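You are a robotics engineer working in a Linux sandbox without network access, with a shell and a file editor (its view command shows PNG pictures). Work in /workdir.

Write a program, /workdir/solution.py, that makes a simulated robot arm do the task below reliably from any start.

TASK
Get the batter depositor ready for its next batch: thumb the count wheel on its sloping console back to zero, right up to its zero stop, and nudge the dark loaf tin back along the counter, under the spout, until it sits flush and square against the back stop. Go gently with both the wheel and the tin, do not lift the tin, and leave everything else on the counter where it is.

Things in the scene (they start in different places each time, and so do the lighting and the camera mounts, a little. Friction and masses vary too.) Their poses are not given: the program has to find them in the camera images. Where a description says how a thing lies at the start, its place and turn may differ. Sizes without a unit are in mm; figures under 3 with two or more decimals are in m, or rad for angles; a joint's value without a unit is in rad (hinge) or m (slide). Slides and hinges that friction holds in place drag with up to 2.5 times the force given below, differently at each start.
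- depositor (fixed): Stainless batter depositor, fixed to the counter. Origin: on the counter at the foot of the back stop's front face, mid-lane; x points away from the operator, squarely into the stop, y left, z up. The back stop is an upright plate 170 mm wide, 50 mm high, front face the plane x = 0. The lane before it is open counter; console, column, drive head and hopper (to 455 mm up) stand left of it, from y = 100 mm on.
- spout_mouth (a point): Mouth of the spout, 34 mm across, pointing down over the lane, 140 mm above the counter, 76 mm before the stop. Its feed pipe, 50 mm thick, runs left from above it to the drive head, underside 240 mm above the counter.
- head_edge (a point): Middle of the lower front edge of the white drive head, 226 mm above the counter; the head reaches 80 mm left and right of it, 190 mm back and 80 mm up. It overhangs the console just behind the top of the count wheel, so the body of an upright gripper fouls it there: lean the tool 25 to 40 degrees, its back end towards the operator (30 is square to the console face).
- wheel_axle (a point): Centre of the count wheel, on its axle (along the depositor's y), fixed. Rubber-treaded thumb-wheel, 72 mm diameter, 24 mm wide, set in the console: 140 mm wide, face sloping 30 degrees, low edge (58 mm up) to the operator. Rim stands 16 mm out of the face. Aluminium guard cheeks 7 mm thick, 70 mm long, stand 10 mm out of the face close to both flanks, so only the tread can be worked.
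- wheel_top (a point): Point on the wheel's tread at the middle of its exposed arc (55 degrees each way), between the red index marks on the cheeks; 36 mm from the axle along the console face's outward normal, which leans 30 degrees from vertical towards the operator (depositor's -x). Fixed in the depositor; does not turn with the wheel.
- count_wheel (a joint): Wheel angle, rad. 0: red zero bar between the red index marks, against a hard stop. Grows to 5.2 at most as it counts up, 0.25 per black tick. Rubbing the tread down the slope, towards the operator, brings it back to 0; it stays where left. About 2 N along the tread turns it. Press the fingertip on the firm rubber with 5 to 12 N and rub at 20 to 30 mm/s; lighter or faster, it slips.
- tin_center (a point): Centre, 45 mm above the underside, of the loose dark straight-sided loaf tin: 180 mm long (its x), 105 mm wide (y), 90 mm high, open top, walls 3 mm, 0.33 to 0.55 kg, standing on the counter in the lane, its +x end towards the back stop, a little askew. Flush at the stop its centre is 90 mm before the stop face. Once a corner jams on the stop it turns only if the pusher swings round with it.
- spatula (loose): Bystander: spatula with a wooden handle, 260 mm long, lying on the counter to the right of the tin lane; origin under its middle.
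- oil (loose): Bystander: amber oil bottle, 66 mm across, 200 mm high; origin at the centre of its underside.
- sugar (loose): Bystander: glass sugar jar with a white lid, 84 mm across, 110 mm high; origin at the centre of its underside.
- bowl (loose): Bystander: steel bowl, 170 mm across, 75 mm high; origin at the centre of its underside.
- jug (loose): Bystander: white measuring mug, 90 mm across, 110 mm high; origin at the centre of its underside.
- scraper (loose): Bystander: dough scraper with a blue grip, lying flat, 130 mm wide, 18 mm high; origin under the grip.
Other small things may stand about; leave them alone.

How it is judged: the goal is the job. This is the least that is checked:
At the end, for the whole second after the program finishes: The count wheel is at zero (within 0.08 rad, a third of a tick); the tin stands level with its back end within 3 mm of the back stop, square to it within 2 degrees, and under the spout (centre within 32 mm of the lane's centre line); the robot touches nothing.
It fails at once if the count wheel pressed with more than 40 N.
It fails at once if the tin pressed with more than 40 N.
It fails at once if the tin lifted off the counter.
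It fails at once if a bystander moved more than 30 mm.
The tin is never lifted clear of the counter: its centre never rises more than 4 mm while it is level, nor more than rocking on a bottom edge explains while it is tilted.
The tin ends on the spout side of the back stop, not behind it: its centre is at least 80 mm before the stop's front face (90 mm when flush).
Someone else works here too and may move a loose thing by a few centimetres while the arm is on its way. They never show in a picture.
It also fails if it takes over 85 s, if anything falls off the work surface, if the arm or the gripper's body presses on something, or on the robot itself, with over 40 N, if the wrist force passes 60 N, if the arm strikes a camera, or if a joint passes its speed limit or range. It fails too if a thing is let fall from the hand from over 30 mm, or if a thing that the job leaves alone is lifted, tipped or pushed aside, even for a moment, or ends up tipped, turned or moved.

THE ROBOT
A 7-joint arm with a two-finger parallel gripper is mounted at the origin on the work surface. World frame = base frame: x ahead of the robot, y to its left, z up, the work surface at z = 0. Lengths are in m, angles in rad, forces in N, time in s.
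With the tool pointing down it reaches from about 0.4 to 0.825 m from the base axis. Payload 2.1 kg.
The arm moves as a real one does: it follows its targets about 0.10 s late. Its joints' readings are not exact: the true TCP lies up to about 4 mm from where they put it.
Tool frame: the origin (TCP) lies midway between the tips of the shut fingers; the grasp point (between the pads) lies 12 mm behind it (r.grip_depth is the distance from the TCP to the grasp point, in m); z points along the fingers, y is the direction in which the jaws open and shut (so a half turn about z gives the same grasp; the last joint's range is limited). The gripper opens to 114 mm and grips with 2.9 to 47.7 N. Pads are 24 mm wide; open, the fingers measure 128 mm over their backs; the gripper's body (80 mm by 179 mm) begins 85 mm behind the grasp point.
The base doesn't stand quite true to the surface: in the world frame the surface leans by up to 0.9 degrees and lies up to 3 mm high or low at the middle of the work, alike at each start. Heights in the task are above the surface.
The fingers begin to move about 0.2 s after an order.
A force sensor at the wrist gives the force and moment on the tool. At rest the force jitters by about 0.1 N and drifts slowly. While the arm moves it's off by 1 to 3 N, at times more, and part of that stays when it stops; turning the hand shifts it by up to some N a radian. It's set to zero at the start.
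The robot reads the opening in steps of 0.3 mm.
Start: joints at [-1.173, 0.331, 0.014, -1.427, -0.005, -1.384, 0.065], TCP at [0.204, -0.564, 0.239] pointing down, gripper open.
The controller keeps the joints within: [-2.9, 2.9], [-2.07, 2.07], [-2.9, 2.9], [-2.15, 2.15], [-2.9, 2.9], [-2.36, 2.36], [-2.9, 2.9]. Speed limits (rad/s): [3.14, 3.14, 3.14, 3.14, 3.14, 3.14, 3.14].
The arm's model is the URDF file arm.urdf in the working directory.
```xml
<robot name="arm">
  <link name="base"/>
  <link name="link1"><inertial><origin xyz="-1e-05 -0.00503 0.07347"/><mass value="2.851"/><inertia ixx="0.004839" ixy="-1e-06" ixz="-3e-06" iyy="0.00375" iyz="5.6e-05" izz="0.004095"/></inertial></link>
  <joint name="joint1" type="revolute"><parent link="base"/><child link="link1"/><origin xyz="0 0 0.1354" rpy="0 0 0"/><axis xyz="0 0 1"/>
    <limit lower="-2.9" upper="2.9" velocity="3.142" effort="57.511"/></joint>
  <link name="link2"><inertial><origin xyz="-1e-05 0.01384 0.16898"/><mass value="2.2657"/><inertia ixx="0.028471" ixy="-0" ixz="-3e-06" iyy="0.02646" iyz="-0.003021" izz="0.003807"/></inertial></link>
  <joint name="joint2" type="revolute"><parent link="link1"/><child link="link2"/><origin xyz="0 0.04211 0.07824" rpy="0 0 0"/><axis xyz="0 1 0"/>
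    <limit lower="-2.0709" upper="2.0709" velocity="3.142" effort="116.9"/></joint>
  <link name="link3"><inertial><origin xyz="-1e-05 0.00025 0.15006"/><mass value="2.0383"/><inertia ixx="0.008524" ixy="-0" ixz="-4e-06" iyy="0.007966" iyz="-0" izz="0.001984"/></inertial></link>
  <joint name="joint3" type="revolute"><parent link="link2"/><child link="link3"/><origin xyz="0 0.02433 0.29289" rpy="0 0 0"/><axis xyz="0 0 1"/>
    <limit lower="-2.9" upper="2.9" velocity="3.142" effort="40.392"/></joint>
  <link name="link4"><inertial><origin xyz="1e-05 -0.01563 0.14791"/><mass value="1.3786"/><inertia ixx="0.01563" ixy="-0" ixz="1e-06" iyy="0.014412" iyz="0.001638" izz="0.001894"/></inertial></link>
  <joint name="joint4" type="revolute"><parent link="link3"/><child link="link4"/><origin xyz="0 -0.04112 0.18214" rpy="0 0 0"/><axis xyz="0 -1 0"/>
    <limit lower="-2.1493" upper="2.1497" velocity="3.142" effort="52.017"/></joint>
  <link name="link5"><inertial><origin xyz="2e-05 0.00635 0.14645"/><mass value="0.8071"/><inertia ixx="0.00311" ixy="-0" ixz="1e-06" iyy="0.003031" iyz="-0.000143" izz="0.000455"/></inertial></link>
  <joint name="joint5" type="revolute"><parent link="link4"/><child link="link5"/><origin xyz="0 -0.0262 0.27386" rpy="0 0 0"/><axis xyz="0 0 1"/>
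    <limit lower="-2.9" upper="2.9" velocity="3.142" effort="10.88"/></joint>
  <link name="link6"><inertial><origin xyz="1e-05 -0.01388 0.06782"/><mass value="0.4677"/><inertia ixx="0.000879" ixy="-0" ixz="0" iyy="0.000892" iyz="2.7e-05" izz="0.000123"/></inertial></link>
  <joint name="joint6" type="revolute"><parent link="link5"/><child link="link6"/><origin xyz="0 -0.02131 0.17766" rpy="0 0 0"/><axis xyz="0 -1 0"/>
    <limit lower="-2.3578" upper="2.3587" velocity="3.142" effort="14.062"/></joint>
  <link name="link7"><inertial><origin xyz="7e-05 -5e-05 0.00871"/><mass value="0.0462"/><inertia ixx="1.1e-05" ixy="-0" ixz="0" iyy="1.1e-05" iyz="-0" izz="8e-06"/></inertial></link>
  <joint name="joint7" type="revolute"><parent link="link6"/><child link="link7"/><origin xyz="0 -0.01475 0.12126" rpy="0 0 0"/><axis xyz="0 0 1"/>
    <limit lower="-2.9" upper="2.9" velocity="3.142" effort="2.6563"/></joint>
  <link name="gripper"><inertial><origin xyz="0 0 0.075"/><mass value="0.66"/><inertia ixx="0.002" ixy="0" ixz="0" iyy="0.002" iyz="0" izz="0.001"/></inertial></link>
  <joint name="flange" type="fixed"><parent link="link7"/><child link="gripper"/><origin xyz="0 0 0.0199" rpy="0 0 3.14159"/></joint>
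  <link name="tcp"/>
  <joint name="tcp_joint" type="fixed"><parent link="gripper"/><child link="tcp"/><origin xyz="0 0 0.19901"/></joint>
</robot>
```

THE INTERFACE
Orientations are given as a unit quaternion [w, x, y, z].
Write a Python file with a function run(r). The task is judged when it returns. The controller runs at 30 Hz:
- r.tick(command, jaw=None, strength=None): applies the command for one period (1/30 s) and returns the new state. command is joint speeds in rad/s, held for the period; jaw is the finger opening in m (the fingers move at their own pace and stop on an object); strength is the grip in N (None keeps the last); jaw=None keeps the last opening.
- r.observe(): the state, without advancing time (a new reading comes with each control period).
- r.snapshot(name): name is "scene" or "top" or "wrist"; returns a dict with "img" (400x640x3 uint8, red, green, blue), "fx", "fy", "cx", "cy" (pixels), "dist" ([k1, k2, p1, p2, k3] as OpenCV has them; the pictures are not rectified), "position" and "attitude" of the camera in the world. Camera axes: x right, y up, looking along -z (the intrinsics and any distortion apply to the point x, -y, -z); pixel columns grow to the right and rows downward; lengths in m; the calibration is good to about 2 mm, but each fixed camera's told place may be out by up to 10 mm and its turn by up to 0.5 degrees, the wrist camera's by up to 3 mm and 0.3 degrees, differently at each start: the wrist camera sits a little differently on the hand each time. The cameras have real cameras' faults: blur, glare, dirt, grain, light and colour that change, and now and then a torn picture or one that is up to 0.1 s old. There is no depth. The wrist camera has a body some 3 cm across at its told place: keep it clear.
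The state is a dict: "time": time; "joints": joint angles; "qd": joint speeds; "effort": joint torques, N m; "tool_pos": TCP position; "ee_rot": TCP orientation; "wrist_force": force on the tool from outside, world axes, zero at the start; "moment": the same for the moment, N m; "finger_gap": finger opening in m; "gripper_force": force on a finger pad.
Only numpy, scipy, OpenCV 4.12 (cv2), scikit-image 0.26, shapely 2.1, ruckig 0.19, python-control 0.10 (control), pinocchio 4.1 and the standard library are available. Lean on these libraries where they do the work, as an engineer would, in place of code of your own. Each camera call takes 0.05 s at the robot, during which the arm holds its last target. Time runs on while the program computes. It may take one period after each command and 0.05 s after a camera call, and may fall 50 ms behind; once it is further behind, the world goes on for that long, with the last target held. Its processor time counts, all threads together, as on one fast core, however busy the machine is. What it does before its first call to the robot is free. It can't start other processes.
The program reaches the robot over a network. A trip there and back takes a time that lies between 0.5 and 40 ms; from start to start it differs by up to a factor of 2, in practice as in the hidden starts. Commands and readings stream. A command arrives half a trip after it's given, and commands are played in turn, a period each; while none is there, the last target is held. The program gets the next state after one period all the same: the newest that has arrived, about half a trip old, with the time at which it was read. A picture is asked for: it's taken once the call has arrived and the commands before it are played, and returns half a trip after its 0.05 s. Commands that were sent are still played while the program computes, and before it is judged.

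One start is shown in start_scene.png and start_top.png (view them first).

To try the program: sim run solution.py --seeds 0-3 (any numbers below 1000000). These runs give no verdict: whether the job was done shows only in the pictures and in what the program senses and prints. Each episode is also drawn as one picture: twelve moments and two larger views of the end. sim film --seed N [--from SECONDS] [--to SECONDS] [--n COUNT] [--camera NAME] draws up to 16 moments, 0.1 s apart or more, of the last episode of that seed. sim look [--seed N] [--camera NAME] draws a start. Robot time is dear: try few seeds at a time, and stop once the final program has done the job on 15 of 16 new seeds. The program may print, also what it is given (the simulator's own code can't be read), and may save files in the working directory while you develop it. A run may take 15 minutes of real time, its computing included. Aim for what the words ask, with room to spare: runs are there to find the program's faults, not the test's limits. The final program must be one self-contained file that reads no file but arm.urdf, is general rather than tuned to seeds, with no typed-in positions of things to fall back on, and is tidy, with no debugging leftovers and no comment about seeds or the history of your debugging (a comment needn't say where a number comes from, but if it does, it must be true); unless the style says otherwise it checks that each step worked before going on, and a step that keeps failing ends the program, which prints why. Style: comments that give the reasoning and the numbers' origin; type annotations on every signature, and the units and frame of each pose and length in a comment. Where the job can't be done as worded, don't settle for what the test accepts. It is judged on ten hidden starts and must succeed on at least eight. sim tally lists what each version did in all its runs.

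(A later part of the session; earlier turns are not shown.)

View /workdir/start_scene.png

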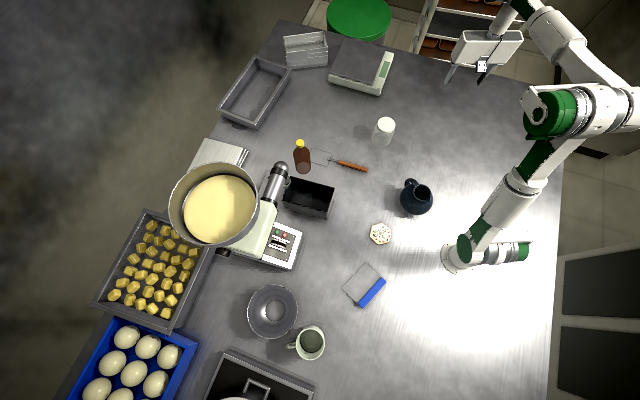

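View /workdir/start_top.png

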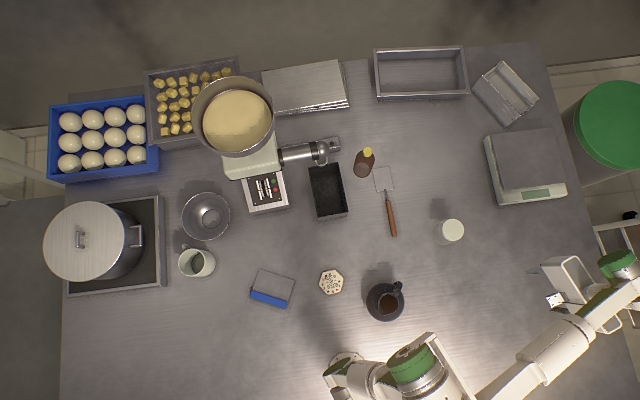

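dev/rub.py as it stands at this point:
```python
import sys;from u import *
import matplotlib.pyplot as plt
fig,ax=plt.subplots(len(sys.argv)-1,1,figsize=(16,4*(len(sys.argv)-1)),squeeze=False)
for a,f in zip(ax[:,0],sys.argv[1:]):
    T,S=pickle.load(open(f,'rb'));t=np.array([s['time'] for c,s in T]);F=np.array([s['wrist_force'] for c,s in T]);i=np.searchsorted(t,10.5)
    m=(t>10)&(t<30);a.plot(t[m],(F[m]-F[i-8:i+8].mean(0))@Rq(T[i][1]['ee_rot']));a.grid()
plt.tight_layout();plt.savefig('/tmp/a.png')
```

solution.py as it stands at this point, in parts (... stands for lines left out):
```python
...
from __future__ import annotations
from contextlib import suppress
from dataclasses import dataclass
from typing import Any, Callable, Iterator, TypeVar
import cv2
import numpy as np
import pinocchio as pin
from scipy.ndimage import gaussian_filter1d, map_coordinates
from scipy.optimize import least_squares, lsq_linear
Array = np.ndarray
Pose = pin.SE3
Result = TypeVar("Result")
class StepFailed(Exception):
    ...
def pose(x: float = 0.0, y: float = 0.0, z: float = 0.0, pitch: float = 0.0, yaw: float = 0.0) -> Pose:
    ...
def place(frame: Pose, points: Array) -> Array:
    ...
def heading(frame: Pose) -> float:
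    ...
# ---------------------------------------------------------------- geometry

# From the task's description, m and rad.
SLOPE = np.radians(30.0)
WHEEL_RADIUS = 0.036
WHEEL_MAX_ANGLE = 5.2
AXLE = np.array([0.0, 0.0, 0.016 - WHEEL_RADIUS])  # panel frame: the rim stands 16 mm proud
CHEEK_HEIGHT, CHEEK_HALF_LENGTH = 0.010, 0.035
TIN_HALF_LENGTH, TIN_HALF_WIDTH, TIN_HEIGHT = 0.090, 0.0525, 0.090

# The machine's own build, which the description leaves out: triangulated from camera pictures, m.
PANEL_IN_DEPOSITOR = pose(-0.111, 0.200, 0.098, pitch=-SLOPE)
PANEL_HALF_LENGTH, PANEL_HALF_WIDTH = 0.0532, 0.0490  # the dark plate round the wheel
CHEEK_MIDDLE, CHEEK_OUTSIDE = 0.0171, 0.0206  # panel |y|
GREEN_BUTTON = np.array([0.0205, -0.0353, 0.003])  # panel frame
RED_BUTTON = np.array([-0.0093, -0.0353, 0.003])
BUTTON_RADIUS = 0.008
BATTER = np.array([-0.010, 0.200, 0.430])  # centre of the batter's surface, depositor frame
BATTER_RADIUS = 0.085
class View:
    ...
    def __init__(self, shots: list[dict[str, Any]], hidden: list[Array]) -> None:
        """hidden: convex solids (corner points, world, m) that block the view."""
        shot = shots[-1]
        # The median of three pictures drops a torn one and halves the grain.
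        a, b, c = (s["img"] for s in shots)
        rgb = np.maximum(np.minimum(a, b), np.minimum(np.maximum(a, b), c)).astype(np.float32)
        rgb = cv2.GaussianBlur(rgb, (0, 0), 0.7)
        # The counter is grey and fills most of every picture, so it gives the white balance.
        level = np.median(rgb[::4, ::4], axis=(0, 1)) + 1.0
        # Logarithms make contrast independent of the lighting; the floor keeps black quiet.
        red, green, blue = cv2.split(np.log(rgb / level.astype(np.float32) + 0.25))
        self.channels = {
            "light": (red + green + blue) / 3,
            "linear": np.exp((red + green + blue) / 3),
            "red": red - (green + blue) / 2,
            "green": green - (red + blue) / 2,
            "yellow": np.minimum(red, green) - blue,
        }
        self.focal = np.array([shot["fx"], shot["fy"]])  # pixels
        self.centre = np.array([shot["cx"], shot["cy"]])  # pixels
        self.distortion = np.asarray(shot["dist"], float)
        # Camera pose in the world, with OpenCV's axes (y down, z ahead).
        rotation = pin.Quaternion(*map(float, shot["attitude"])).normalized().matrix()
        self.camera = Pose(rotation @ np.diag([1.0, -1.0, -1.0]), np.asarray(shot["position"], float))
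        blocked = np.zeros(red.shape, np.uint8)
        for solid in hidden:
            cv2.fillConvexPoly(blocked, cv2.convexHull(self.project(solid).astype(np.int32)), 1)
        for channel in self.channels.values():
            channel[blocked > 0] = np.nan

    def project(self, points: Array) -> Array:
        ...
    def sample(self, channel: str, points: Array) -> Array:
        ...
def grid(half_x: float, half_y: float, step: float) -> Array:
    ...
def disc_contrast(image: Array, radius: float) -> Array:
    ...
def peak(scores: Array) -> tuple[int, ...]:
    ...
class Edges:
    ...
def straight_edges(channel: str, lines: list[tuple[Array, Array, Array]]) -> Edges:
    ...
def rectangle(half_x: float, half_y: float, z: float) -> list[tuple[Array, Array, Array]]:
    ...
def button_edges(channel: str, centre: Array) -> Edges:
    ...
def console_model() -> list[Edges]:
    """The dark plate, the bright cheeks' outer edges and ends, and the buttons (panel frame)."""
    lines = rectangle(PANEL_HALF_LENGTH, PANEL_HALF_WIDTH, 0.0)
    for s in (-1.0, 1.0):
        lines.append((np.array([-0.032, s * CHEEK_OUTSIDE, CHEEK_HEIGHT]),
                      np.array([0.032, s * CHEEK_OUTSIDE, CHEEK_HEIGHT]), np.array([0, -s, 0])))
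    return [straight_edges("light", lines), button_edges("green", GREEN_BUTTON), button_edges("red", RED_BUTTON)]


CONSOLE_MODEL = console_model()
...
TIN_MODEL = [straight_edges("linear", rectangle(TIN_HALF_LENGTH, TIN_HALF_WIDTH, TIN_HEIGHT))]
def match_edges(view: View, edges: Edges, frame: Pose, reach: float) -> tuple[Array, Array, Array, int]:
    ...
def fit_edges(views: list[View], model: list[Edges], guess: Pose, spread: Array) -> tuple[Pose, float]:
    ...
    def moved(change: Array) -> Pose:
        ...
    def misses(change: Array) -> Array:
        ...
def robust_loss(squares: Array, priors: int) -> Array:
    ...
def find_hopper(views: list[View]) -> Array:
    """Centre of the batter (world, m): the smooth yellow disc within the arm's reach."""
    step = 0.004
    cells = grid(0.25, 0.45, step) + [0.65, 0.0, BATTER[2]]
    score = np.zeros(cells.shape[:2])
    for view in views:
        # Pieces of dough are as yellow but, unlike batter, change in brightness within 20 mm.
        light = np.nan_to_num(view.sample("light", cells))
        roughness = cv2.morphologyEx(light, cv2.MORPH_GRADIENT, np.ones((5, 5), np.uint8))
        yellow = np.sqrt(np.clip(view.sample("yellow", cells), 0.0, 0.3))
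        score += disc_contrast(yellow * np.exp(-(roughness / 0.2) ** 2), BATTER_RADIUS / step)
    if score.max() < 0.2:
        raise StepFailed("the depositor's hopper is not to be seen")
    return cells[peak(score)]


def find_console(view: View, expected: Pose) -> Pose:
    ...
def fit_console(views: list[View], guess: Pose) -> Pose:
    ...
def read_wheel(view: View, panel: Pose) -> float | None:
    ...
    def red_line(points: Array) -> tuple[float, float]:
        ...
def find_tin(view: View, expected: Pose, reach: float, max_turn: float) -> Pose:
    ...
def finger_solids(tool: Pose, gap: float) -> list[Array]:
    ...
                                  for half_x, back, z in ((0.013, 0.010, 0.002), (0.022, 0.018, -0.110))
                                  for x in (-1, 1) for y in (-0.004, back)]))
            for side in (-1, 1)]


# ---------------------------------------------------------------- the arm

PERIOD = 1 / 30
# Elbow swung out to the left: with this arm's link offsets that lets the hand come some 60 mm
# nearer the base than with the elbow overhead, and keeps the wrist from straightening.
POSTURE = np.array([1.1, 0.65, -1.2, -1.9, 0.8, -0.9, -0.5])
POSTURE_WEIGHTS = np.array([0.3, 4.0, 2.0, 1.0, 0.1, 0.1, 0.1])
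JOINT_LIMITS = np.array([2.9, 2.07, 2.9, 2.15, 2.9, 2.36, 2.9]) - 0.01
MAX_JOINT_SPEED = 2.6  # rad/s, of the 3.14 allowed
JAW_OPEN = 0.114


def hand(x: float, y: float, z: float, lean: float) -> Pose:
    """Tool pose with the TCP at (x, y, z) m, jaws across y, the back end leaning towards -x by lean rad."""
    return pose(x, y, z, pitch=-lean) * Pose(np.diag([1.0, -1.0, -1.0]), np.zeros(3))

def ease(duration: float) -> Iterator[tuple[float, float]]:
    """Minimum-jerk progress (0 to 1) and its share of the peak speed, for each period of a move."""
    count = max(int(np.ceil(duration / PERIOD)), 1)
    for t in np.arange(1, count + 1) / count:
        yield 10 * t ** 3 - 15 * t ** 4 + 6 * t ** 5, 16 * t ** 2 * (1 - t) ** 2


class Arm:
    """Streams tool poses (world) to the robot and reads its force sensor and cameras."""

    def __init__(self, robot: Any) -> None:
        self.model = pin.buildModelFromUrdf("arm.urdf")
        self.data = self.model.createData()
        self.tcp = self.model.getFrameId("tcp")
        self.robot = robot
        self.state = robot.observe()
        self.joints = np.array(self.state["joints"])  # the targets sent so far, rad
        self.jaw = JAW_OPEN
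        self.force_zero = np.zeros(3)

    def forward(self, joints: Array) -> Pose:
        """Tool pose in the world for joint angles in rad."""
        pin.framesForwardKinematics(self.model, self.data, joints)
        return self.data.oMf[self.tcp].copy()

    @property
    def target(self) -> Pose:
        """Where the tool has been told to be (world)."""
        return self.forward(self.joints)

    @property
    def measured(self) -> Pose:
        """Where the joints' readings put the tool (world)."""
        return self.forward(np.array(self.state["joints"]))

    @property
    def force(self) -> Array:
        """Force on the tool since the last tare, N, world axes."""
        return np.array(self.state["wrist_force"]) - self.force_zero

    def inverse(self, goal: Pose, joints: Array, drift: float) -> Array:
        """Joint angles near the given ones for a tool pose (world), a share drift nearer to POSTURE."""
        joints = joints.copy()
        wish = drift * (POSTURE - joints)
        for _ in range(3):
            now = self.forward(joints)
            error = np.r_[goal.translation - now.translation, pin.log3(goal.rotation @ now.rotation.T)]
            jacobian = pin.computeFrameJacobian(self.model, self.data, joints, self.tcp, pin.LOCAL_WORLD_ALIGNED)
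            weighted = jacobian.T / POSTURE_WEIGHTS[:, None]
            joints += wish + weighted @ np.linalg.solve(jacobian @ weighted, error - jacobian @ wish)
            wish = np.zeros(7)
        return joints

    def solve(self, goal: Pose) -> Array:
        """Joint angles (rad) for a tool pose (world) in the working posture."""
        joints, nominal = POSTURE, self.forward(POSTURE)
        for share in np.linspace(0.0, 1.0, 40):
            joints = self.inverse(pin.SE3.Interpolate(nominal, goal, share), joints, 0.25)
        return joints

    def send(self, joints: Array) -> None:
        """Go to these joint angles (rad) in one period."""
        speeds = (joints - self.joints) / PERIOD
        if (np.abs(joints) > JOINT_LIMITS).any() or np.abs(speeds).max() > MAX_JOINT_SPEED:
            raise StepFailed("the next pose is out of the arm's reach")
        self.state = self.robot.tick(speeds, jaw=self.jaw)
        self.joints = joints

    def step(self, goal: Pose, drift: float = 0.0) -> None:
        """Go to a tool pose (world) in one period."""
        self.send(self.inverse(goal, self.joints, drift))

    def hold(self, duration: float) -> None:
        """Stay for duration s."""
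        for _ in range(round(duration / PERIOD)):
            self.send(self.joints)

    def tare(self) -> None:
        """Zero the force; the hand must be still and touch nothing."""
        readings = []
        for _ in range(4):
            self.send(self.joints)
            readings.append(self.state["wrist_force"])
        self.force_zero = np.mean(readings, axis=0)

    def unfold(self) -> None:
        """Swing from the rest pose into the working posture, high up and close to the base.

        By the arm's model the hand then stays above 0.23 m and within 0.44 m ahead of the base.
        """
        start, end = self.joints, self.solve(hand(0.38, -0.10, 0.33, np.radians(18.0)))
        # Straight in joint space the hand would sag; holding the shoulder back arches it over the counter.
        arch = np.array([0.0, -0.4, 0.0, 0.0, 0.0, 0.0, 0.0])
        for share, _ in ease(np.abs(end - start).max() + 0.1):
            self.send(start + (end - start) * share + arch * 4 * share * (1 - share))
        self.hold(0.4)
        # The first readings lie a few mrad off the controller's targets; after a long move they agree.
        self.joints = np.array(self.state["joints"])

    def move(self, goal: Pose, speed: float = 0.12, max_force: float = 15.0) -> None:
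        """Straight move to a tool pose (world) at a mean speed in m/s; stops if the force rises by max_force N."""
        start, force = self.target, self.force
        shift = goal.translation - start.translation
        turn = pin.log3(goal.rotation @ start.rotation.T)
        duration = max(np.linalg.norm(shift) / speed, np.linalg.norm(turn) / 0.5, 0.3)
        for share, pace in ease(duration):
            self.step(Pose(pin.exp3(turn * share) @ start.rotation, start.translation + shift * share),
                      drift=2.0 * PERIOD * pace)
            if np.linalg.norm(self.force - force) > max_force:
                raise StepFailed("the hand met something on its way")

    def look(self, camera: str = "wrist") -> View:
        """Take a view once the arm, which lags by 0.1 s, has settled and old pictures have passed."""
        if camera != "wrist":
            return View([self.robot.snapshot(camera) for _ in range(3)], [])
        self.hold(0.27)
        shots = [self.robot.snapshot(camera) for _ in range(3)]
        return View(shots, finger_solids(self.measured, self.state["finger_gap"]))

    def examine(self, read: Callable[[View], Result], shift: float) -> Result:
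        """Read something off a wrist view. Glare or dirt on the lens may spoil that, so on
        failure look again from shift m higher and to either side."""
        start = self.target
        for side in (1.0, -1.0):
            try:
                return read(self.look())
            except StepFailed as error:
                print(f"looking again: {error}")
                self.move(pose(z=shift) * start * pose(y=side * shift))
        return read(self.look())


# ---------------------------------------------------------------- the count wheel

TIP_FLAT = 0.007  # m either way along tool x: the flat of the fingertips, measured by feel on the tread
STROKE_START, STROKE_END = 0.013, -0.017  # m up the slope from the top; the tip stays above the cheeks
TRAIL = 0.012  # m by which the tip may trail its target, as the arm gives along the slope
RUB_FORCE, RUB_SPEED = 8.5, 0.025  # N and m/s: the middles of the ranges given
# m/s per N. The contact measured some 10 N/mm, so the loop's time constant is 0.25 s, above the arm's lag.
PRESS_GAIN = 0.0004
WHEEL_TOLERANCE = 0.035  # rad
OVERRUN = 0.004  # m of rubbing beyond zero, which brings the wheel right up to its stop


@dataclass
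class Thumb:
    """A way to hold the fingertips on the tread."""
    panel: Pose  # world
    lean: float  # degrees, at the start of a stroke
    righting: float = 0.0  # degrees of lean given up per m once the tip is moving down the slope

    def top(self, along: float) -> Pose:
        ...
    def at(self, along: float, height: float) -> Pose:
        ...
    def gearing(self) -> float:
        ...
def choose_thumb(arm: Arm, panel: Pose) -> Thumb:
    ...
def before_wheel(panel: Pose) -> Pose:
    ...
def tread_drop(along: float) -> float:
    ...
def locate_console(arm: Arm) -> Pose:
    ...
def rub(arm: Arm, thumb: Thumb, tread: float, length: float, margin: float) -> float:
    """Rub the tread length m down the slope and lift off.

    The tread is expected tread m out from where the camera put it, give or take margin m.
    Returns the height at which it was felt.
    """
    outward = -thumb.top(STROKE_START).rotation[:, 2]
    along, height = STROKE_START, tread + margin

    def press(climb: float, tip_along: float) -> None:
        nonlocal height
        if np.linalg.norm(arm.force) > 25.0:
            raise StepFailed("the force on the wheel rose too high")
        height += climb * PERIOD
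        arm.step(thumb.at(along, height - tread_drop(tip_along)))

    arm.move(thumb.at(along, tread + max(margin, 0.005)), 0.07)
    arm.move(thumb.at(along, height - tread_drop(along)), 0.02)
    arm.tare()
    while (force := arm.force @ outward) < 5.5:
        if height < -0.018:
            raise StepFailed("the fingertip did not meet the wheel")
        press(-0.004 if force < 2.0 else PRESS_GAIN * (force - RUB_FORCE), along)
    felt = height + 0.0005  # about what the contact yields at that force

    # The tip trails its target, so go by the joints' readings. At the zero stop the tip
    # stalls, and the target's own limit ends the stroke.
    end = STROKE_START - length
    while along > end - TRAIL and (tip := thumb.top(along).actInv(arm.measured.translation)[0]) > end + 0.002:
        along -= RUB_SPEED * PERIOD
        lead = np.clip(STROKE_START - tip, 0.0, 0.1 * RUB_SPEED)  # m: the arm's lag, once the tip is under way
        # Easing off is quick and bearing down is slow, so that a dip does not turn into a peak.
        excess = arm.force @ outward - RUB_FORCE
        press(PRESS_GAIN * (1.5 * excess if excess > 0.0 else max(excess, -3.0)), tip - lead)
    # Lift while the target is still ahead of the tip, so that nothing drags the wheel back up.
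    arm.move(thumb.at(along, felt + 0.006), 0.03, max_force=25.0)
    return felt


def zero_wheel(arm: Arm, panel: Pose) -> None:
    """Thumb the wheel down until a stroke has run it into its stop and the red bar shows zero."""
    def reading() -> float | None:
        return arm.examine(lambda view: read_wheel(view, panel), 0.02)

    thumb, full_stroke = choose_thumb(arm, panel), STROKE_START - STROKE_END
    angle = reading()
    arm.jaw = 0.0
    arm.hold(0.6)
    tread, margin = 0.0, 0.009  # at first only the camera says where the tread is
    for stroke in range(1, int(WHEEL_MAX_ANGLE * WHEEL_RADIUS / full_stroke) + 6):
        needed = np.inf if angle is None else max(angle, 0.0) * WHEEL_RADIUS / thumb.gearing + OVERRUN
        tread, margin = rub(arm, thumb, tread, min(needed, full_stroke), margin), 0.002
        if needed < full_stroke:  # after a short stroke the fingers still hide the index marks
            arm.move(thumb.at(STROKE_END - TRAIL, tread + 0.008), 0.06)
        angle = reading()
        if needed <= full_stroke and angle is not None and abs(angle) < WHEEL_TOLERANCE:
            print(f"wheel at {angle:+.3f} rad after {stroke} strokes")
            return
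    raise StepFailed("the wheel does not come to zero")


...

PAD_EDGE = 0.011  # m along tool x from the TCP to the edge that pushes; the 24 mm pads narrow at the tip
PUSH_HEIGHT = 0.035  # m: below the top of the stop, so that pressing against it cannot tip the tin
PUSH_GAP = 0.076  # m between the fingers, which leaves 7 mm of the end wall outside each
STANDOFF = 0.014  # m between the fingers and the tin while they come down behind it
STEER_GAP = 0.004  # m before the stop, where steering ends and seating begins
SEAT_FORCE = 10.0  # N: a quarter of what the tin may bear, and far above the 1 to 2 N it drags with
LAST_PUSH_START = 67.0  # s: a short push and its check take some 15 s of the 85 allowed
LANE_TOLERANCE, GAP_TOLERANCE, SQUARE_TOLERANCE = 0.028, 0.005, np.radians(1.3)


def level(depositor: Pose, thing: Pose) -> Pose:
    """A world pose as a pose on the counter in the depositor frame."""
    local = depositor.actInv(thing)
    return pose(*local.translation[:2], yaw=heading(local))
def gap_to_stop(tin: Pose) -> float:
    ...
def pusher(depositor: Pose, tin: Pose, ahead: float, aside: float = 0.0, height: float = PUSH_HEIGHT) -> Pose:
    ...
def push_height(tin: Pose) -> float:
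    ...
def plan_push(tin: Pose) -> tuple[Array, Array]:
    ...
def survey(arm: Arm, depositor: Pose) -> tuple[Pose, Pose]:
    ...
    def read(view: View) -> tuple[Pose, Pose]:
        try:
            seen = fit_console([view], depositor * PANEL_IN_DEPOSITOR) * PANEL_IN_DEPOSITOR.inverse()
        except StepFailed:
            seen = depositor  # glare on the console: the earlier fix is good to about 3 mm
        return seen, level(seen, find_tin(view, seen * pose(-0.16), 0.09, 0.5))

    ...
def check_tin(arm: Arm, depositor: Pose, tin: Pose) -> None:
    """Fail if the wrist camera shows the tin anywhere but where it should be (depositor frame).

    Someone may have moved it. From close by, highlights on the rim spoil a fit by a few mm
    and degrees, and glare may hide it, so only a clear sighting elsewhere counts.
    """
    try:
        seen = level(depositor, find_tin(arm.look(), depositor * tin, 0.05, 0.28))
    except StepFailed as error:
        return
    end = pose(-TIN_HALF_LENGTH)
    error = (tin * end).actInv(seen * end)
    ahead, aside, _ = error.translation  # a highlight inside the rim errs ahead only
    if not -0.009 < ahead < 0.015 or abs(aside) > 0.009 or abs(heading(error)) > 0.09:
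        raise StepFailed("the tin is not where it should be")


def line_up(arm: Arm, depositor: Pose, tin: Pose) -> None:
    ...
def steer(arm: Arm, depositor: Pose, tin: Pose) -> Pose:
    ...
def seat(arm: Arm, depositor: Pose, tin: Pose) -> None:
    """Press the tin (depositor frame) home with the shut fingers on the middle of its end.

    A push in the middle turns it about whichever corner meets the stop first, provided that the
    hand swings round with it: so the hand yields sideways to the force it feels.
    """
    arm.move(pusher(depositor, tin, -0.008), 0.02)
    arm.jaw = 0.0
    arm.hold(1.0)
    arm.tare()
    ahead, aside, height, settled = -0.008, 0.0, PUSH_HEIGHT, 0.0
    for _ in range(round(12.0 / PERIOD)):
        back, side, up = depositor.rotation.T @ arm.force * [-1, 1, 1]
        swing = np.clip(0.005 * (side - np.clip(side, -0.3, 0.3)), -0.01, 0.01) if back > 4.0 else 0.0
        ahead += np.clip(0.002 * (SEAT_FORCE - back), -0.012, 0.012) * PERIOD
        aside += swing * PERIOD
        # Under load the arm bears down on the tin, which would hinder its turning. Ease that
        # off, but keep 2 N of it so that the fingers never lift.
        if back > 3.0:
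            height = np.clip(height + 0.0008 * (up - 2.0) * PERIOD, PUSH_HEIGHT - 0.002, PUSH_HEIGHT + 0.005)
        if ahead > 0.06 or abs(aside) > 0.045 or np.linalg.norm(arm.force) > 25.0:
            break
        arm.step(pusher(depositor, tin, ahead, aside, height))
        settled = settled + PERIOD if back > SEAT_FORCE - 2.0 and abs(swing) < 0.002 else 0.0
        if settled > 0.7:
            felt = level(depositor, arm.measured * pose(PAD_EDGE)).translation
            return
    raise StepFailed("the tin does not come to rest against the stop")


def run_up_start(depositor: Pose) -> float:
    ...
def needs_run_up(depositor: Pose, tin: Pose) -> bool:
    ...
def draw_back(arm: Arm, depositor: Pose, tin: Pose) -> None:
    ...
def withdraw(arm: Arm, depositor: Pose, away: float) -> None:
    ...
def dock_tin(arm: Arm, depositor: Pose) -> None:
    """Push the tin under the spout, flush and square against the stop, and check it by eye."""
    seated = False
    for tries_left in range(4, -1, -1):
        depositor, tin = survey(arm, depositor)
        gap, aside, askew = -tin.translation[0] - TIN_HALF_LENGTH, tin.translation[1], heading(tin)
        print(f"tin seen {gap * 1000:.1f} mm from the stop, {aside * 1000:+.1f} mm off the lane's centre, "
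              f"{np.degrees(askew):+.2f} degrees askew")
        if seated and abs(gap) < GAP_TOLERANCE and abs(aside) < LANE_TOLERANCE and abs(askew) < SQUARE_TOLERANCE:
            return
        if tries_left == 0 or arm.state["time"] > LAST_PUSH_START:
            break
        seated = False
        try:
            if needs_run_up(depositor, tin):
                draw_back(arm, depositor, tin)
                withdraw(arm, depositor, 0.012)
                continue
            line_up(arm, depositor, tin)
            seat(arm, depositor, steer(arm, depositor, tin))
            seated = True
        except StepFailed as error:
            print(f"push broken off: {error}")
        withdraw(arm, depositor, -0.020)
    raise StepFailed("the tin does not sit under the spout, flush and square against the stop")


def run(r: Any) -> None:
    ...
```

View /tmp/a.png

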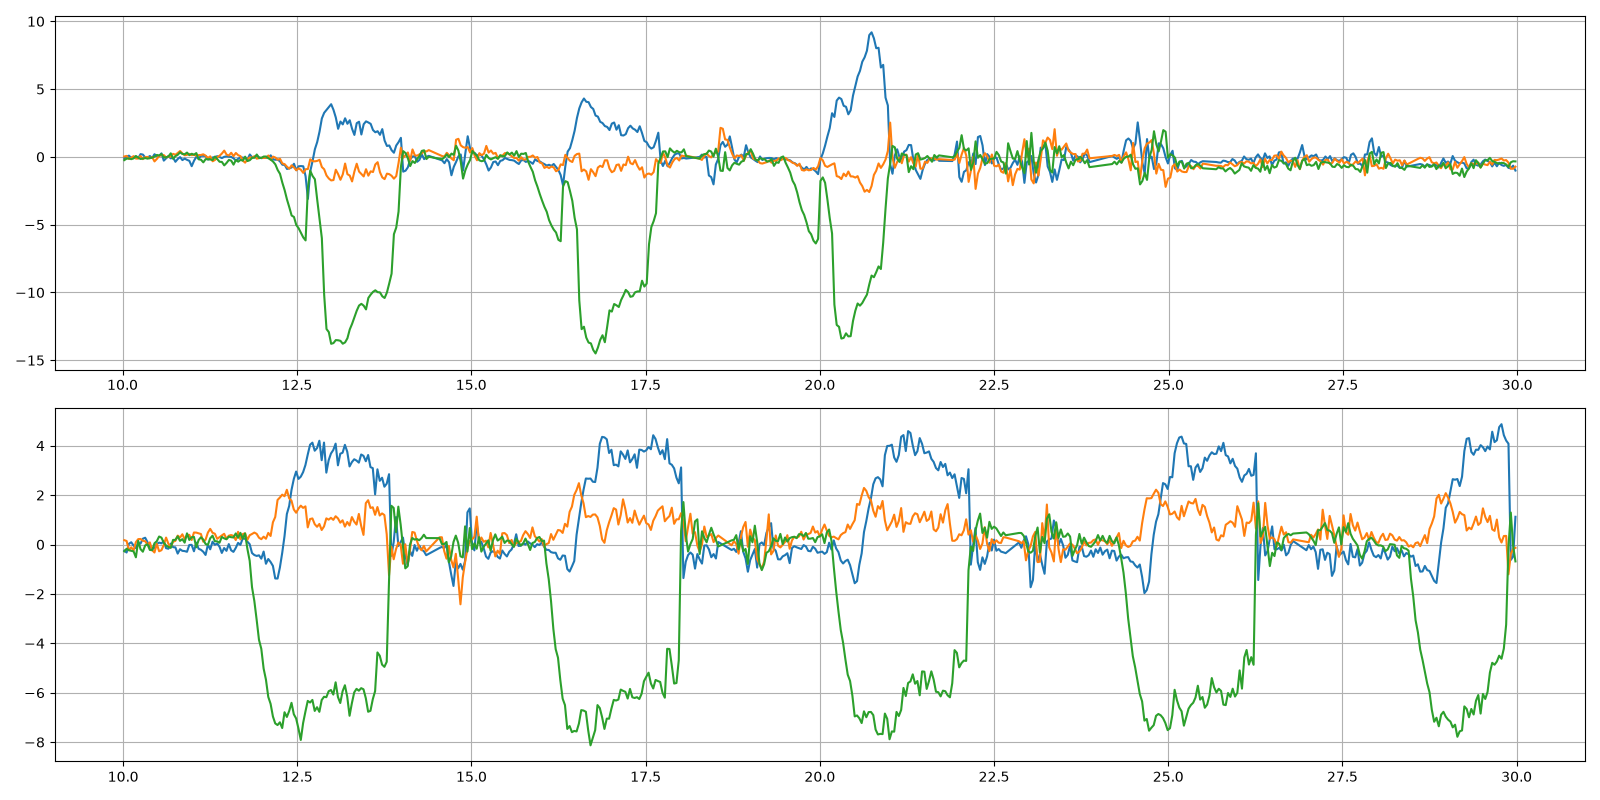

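```bash
cd /workdir; python - <<'E'
def rep(s,a,b):
    assert s.count(a)==1,(a,s.count(a));return s.replace(a,b)
s=open('solution.py').read()
s=rep(s,"once the tip is moving down the slope\n","once the tip is moving down the slope\n    rise: float = 0.0  # m the target must rise per m of stroke to keep the force even; learnt by rubbing\n")
s=rep(s,"        press(PRESS_GAIN * (1.5 * excess if excess > 0.0 else max(excess, -3.0)), tip - lead)\n","""        press(thumb.rise * RUB_SPEED + PRESS_GAIN * (1.5 * excess if excess > 0.0 else max(excess, -3.0)), tip - lead)
    # The arm's give and the error in the wheel's place repeat from stroke to stroke.
    if length > 0.02:
        thumb.rise = float(np.clip((height - pressed) / (STROKE_START - along), -0.1, 0.1))
""")
s=rep(s,"    felt = height + 0.0005  # about what the contact yields at that force\n","    pressed = height\n    felt = pressed + 0.0005  # the contact yields about 0.5 mm at that force\n")
s=rep(s,"            felt = level(depositor, arm.measured * pose(PAD_EDGE)).translation\n","")
s=rep(s,"    except StepFailed as error:\n        return\n","    except StepFailed:\n        return\n")
s=rep(s,"CHEEK_HEIGHT, CHEEK_HALF_LENGTH = 0.010, 0.035","CHEEK_HEIGHT = 0.010")
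s=rep(s,"outer edges and ends,","outer edges,")
s=rep(s,"halves the grain","damps the grain");s=rep(s,"fills most of every picture","fills much of every picture")
s=rep(s,"        level = np.median","        grey = np.median");s=rep(s,"rgb / level.astype","rgb / grey.astype")
s=rep(s,"score.max() < 0.2:","score.max() < 0.15:")
s=rep(s,"LAST_PUSH_START = 67.0","LAST_PUSH_START = 66.0")
s=rep(s,"LANE_TOLERANCE, GAP_TOLERANCE, SQUARE_TOLERANCE = 0.028, 0.005, np.radians(1.3)","""# What the last look must show, m and rad. The camera gives the gap to some 2 mm only; that the
# tin touches the stop is felt while seating it.
LANE_TOLERANCE, GAP_TOLERANCE, SQUARE_TOLERANCE = 0.028, 0.005, np.radians(1.3)""")
s=rep(s,"np.radians(18.0)))\n","np.radians(18.0)))  # world, m\n")
s=rep(s,"JAW_OPEN = 0.114","JAW_OPEN = 0.114  # m");s=rep(s,"PERIOD = 1 / 30","PERIOD = 1 / 30  # s")
s=rep(s,"2.36, 2.9]) - 0.01","2.36, 2.9]) - 0.01  # rad")
s=rep(s,'''    """Push the tin under the spout, flush and square against the stop, and check it by eye."""''','''    """Push the tin flush and square against the stop and check it by eye; depositor in the world."""''')
s=rep(s,'''and the red bar shows zero."""''','''and the red bar shows zero.

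    panel is the panel's pose in the world.
    """''')
s=rep(s,"    def press(climb: float, tip_along: float) -> None:\n",'    def press(climb: float, tip_along: float) -> None:\n        """One period, rising at climb m/s and following the tread for a tip tip_along m up the slope."""\n')
s=rep(s,"    def reading() -> float | None:\n",'    def reading() -> float | None:\n        """The wheel\'s angle in rad, if the red bar is in sight."""\n')
open('solution.py','w').write(s)
E
sed -n 300,630p solution.py; awk 'length>120' solution.py; cat solution.py dev/rec.py > dev/exp.py;  for s in 37 11; do sim run dev/exp.py --seeds $s; done; python dev/rub.py $(ls dev/data/r_* | tail -2)
```

View /tmp/a.png

```text
    def red_line(points: Array) -> tuple[float, float]:
        """Angle (rad) and strength of the reddest row of points (angles, across, 3; panel frame, m)."""
        redness = np.nan_to_num(view.sample("red", place(panel, points))).mean(axis=1)
        redness -= np.median(redness)
        top = redness > 0.5 * redness.max()
        top &= np.abs(angles - angles[redness.argmax()]) < 0.1
        return float(np.average(angles[top], weights=redness[top])) if top.any() else 0.0, float(redness.max())

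    angle, y = np.meshgrid(angles, np.linspace(-0.010, 0.010, 11), indexing="ij")
    bar, bar_red = red_line(AXLE + np.stack([WHEEL_RADIUS * np.sin(angle), y, WHEEL_RADIUS * np.cos(angle)], -1))
    angle, y = np.meshgrid(angles, np.outer([-1, 1], CHEEK_MIDDLE + np.array([-0.001, 0.001])), indexing="ij")
    mark, mark_red = red_line(np.stack([WHEEL_RADIUS * angle, y, np.full_like(y, CHEEK_HEIGHT)], -1))
    if mark_red < 0.08 or abs(mark) > 0.05:
        raise StepFailed("the wheel's index marks are not to be seen")
    return bar - mark if bar_red > max(0.4 * mark_red, 0.1) else None


def find_tin(view: View, expected: Pose, reach: float, max_turn: float) -> Pose:
    """Pose of the tin (world), within reach m and max_turn rad of the expected pose."""
    step = 0.002
    cells = grid(TIN_HALF_LENGTH + reach + 0.01, TIN_HALF_WIDTH + reach + 0.01, step) + [0, 0, TIN_HEIGHT]
    # The tin is dark, so the picture lightens outwards across all four sides of its rim.
    rows, columns = round(2 * TIN_HALF_LENGTH / step) + 1, round(2 * TIN_HALF_WIDTH / step) + 1
    ends, sides = np.zeros((2, rows, columns), np.float32)
    ends[0], ends[-1], sides[:, 0], sides[:, -1] = -1.7, 1.7, -1.0, 1.0  # short ends count for more
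    best_score, guess = -np.inf, expected
    for turn in np.linspace(-max_turn, max_turn, 2 * round(max_turn / 0.035) + 1):
        frame = expected * pose(yaw=turn)
        light = view.sample("linear", place(frame, cells))
        # Saturating the contrast keeps a short glint from outweighing a long edge.
        rises = [np.tanh(np.nan_to_num(gaussian_filter1d(light, 0.8, axis, order=1, truncate=2.5)) / 0.15)
                 for axis in (0, 1)]
        score = sum(cv2.matchTemplate(rise, outline, cv2.TM_CCORR) for rise, outline in zip(rises, (ends, sides)))
        shifts = (np.moveaxis(np.indices(score.shape), 0, -1) - (np.array(score.shape) - 1) / 2) * step
        # Between nearly equal matches, favour the one where the tin is expected.
        score *= 1.0 - 0.1 * np.minimum(np.linalg.norm(shifts, axis=-1) / 0.01 + abs(turn) / 0.08, 1.0)
        if score.max() > best_score:
            best_score, guess = score.max(), frame * pose(*shifts[peak(score)])
    tin, support = fit_edges([view], TIN_MODEL, guess, np.array([0.02, 0.02, 0.004, 0.005, 0.005, 0.2]))
    if support < 0.5:
        raise StepFailed(f"the tin's rim matches only {support:.0%} of its edges")
    return tin


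def finger_solids(tool: Pose, gap: float) -> list[Array]:
    """Corner points (world, m) of wedges that enclose the fingers; tool pose in the world, gap in m."""
    return [place(tool, np.array([[x * half_x, side * (gap / 2 + y), z]
                                  for half_x, back, z in ((0.013, 0.010, 0.002), (0.022, 0.018, -0.110))
                                  for x in (-1, 1) for y in (-0.004, back)]))
            for side in (-1, 1)]


# ---------------------------------------------------------------- the arm

PERIOD = 1 / 30  # s
# Elbow swung out to the left: with this arm's link offsets that lets the hand come some 60 mm
# nearer the base than with the elbow overhead, and keeps the wrist from straightening.
POSTURE = np.array([1.1, 0.65, -1.2, -1.9, 0.8, -0.9, -0.5])
POSTURE_WEIGHTS = np.array([0.3, 4.0, 2.0, 1.0, 0.1, 0.1, 0.1])
JOINT_LIMITS = np.array([2.9, 2.07, 2.9, 2.15, 2.9, 2.36, 2.9]) - 0.01  # rad
MAX_JOINT_SPEED = 2.6  # rad/s, of the 3.14 allowed
JAW_OPEN = 0.114  # m


def hand(x: float, y: float, z: float, lean: float) -> Pose:
    """Tool pose with the TCP at (x, y, z) m, jaws across y, the back end leaning towards -x by lean rad."""
    return pose(x, y, z, pitch=-lean) * Pose(np.diag([1.0, -1.0, -1.0]), np.zeros(3))


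def ease(duration: float) -> Iterator[tuple[float, float]]:
    """Minimum-jerk progress (0 to 1) and its share of the peak speed, for each period of a move."""
    count = max(int(np.ceil(duration / PERIOD)), 1)
    for t in np.arange(1, count + 1) / count:
        yield 10 * t ** 3 - 15 * t ** 4 + 6 * t ** 5, 16 * t ** 2 * (1 - t) ** 2


class Arm:
    """Streams tool poses (world) to the robot and reads its force sensor and cameras."""

    def __init__(self, robot: Any) -> None:
        self.model = pin.buildModelFromUrdf("arm.urdf")
        self.data = self.model.createData()
        self.tcp = self.model.getFrameId("tcp")
        self.robot = robot
        self.state = robot.observe()
        self.joints = np.array(self.state["joints"])  # the targets sent so far, rad
        self.jaw = JAW_OPEN
        self.force_zero = np.zeros(3)

    def forward(self, joints: Array) -> Pose:
        """Tool pose in the world for joint angles in rad."""
        pin.framesForwardKinematics(self.model, self.data, joints)
        return self.data.oMf[self.tcp].copy()

    @property
    def target(self) -> Pose:
        """Where the tool has been told to be (world)."""
        return self.forward(self.joints)

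    @property
    def measured(self) -> Pose:
        """Where the joints' readings put the tool (world)."""
        return self.forward(np.array(self.state["joints"]))

    @property
    def force(self) -> Array:
        """Force on the tool since the last tare, N, world axes."""
        return np.array(self.state["wrist_force"]) - self.force_zero

    def inverse(self, goal: Pose, joints: Array, drift: float) -> Array:
        """Joint angles near the given ones for a tool pose (world), a share drift nearer to POSTURE."""
        joints = joints.copy()
        wish = drift * (POSTURE - joints)
        for _ in range(3):
            now = self.forward(joints)
            error = np.r_[goal.translation - now.translation, pin.log3(goal.rotation @ now.rotation.T)]
            jacobian = pin.computeFrameJacobian(self.model, self.data, joints, self.tcp, pin.LOCAL_WORLD_ALIGNED)
            weighted = jacobian.T / POSTURE_WEIGHTS[:, None]
            joints += wish + weighted @ np.linalg.solve(jacobian @ weighted, error - jacobian @ wish)
            wish = np.zeros(7)
        return joints

    def solve(self, goal: Pose) -> Array:
        """Joint angles (rad) for a tool pose (world) in the working posture."""
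        joints, nominal = POSTURE, self.forward(POSTURE)
        for share in np.linspace(0.0, 1.0, 40):
            joints = self.inverse(pin.SE3.Interpolate(nominal, goal, share), joints, 0.25)
        return joints

    def send(self, joints: Array) -> None:
        """Go to these joint angles (rad) in one period."""
        speeds = (joints - self.joints) / PERIOD
        if (np.abs(joints) > JOINT_LIMITS).any() or np.abs(speeds).max() > MAX_JOINT_SPEED:
            raise StepFailed("the next pose is out of the arm's reach")
        self.state = self.robot.tick(speeds, jaw=self.jaw)
        self.joints = joints

    def step(self, goal: Pose, drift: float = 0.0) -> None:
        """Go to a tool pose (world) in one period."""
        self.send(self.inverse(goal, self.joints, drift))

    def hold(self, duration: float) -> None:
        """Stay for duration s."""
        for _ in range(round(duration / PERIOD)):
            self.send(self.joints)

    def tare(self) -> None:
        """Zero the force; the hand must be still and touch nothing."""
        readings = []
        for _ in range(4):
            self.send(self.joints)
            readings.append(self.state["wrist_force"])
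        self.force_zero = np.mean(readings, axis=0)

    def unfold(self) -> None:
        """Swing from the rest pose into the working posture, high up and close to the base.

        By the arm's model the hand then stays above 0.23 m and within 0.44 m ahead of the base.
        """
        start, end = self.joints, self.solve(hand(0.38, -0.10, 0.33, np.radians(18.0)))  # world, m
        # Straight in joint space the hand would sag; holding the shoulder back arches it over the counter.
        arch = np.array([0.0, -0.4, 0.0, 0.0, 0.0, 0.0, 0.0])
        for share, _ in ease(np.abs(end - start).max() + 0.1):
            self.send(start + (end - start) * share + arch * 4 * share * (1 - share))
        self.hold(0.4)
        # The first readings lie a few mrad off the controller's targets; after a long move they agree.
        self.joints = np.array(self.state["joints"])

    def move(self, goal: Pose, speed: float = 0.12, max_force: float = 15.0) -> None:
        """Straight move to a tool pose (world) at a mean speed in m/s; stops if the force rises by max_force N."""
        start, force = self.target, self.force
        shift = goal.translation - start.translation
        turn = pin.log3(goal.rotation @ start.rotation.T)
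        duration = max(np.linalg.norm(shift) / speed, np.linalg.norm(turn) / 0.5, 0.3)
        for share, pace in ease(duration):
            self.step(Pose(pin.exp3(turn * share) @ start.rotation, start.translation + shift * share),
                      drift=2.0 * PERIOD * pace)
            if np.linalg.norm(self.force - force) > max_force:
                raise StepFailed("the hand met something on its way")

    def look(self, camera: str = "wrist") -> View:
        """Take a view once the arm, which lags by 0.1 s, has settled and old pictures have passed."""
        if camera != "wrist":
            return View([self.robot.snapshot(camera) for _ in range(3)], [])
        self.hold(0.27)
        shots = [self.robot.snapshot(camera) for _ in range(3)]
        return View(shots, finger_solids(self.measured, self.state["finger_gap"]))

    def examine(self, read: Callable[[View], Result], shift: float) -> Result:
        """Read something off a wrist view. Glare or dirt on the lens may spoil that, so on
        failure look again from shift m higher and to either side."""
        start = self.target
        for side in (1.0, -1.0):
            try:
                return read(self.look())
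            except StepFailed as error:
                print(f"looking again: {error}")
                self.move(pose(z=shift) * start * pose(y=side * shift))
        return read(self.look())


# ---------------------------------------------------------------- the count wheel

TIP_FLAT = 0.007  # m either way along tool x: the flat of the fingertips, measured by feel on the tread
STROKE_START, STROKE_END = 0.013, -0.017  # m up the slope from the top; the tip stays above the cheeks
TRAIL = 0.012  # m by which the tip may trail its target, as the arm gives along the slope
RUB_FORCE, RUB_SPEED = 8.5, 0.025  # N and m/s: the middles of the ranges given
# m/s per N. The contact measured some 10 N/mm, so the loop's time constant is 0.25 s, above the arm's lag.
PRESS_GAIN = 0.0004
WHEEL_TOLERANCE = 0.035  # rad
OVERRUN = 0.004  # m of rubbing beyond zero, which brings the wheel right up to its stop


@dataclass
class Thumb:
    """A way to hold the fingertips on the tread."""
    panel: Pose  # world
    lean: float  # degrees, at the start of a stroke
    righting: float = 0.0  # degrees of lean given up per m once the tip is moving down the slope
    rise: float = 0.0  # m the target must rise per m of stroke to keep the force even; learnt by rubbing

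    def top(self, along: float) -> Pose:
        """Tool pose (world) flat on the tread, leaning as it does when its target is along m up the slope."""
        lean = self.lean - self.righting * max(STROKE_START - TRAIL - along, 0.0)
        return self.panel * pose(*AXLE, pitch=SLOPE - np.radians(lean)) * hand(0.0, 0.0, WHEEL_RADIUS, 0.0)

    def at(self, along: float, height: float) -> Pose:
        """Tool pose (world) along m up the slope and height m out from the top of the tread."""
        return self.top(along) * pose(along, 0.0, -height)

    @property
    def gearing(self) -> float:
        """Tread moved per m of stroke: righting the tool rolls a little of it back."""
        return 1.0 - np.radians(self.righting) * WHEEL_RADIUS


def choose_thumb(arm: Arm, panel: Pose) -> Thumb:
    """The most leaning way to rub that the elbow allows (panel in the world).

    Leaning 35 degrees keeps the wrist camera's centre some 40 mm off the drive head, 31 degrees
    some 25 mm. Righting at 200 degrees per m uses up no more room than the stroke makes.
    """
    for lean, righting in ((35.0, 0.0), (33.0, 0.0), (33.0, 200.0), (31.0, 200.0)):
        thumb = Thumb(panel, lean, righting)
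        if all((np.abs(arm.solve(thumb.at(along, -0.008))) < JOINT_LIMITS - 0.008).all()
               for along in (STROKE_START - TRAIL, STROKE_END - TRAIL)):
            return thumb
    raise StepFailed("the wheel is too near the robot to be rubbed")


def before_wheel(panel: Pose) -> Pose:
    """Tool pose (world) with a close view of the whole panel (world) and room to work the jaws."""
    return Thumb(panel, 26.0).at(-0.025, 0.045)


def tread_drop(along: float) -> float:
    """How far (m) the tip must sink to stay on the round tread once its flat has passed the top."""
    return max(abs(along) - TIP_FLAT, 0.0) ** 2 / (2 * WHEEL_RADIUS)


def locate_console(arm: Arm) -> Pose:
    """Find the panel (world), ending with the hand before the wheel."""
    depositor = pose(*(find_hopper([arm.look("top"), arm.look("scene")]) - BATTER))
    arm.unfold()
    # From here the wrist camera takes in the whole console and stays 0.1 m short of the hopper.
    arm.move(depositor * hand(-0.22, 0.17, 0.28, SLOPE), 0.2)
    expected = depositor * PANEL_IN_DEPOSITOR
    far, rough = arm.examine(lambda view: (view, fit_console([view], find_console(view, expected))), 0.03)
    arm.move(before_wheel(rough))
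    return arm.examine(lambda near: fit_console([far, near], rough), 0.025)


def rub(arm: Arm, thumb: Thumb, tread: float, length: float, margin: float) -> float:
    """Rub the tread length m down the slope and lift off.

    The tread is expected tread m out from where the camera put it, give or take margin m.
    Returns the height at which it was felt.
    """
    outward = -thumb.top(STROKE_START).rotation[:, 2]
    along, height = STROKE_START, tread + margin

    def press(climb: float, tip_along: float) -> None:
        """One period, rising at climb m/s and following the tread for a tip tip_along m up the slope."""
        nonlocal height
        if np.linalg.norm(arm.force) > 25.0:
            raise StepFailed("the force on the wheel rose too high")
        height += climb * PERIOD
        arm.step(thumb.at(along, height - tread_drop(tip_along)))

    arm.move(thumb.at(along, tread + max(margin, 0.005)), 0.07)
    arm.move(thumb.at(along, height - tread_drop(along)), 0.02)
    arm.tare()
    while (force := arm.force @ outward) < 5.5:
        if height < -0.018:
            raise StepFailed("the fingertip did not meet the wheel")
        press(-0.004 if force < 2.0 else PRESS_GAIN * (force - RUB_FORCE), along)
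    pressed = height
    felt = pressed + 0.0005  # the contact yields about 0.5 mm at that force

    # The tip trails its target, so go by the joints' readings. At the zero stop the tip
    # stalls, and the target's own limit ends the stroke.
    end = STROKE_START - length
    while along > end - TRAIL and (tip := thumb.top(along).actInv(arm.measured.translation)[0]) > end + 0.002:
        along -= RUB_SPEED * PERIOD
        lead = np.clip(STROKE_START - tip, 0.0, 0.1 * RUB_SPEED)  # m: the arm's lag, once the tip is under way
        # Easing off is quick and bearing down is slow, so that a dip does not turn into a peak.
        excess = arm.force @ outward - RUB_FORCE
        press(thumb.rise * RUB_SPEED + PRESS_GAIN * (1.5 * excess if excess > 0.0 else max(excess, -3.0)), tip - lead)
    # The arm's give and the error in the wheel's place repeat from stroke to stroke.
    if length > 0.02:
        thumb.rise = float(np.clip((height - pressed) / (STROKE_START - along), -0.1, 0.1))
    # Lift while the target is still ahead of the tip, so that nothing drags the wheel back up.
    arm.move(thumb.at(along, felt + 0.006), 0.03, max_force=25.0)
    return felt


def zero_wheel(arm: Arm, panel: Pose) -> None:
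    """Thumb the wheel down until a stroke has run it into its stop and the red bar shows zero.

    panel is the panel's pose in the world.
    """
    def reading() -> float | None:
        """The wheel's angle in rad, if the red bar is in sight."""
        return arm.examine(lambda view: read_wheel(view, panel), 0.02)

    thumb, full_stroke = choose_thumb(arm, panel), STROKE_START - STROKE_END
    angle = reading()
    arm.jaw = 0.0
    arm.hold(0.6)
    tread, margin = 0.0, 0.009  # at first only the camera says where the tread is
    for stroke in range(1, int(WHEEL_MAX_ANGLE * WHEEL_RADIUS / full_stroke) + 6):
seed 37: ran (42.07 s, 0.28 s of it while the program computed)
  peaks (forces smoothed over 0.04 s; joint_speed as a share of its limit): {'wrist_N': 14.14, 'joint_speed': 0.57}
  printed:
    wheel at +0.001 rad after 3 strokes
    tin seen 82.5 mm from the stop, +4.2 mm off the lane's centre, -10.70 degrees askew
    tin seen -0.7 mm from the stop, -4.1 mm off the lane's centre, -0.06 degrees askew
    done: the wheel is at zero and the tin is against the stop
    dev/data/r_1799220399_6064.pkl
seed 37 drawn, picture: /workdir/pics/film_29_37.png
1 run
seed 11: ran (50.34 s, 0.22 s of it while the program computed)
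  peaks (forces smoothed over 0.04 s; joint_speed as a share of its limit): {'wrist_N': 11.07, 'joint_speed': 0.57}
  printed:
    wheel at -0.000 rad after 5 strokes
    tin seen 77.6 mm from the stop, -8.3 mm off the lane's centre, -6.77 degrees askew
    tin seen -0.5 mm from the stop, -9.5 mm off the lane's centre, -0.17 degrees askew
    done: the wheel is at zero and the tin is against the stop
    dev/data/r_1799220483_4162.pkl
seed 11 drawn, picture: /workdir/pics/film_30_11.png
1 run
```

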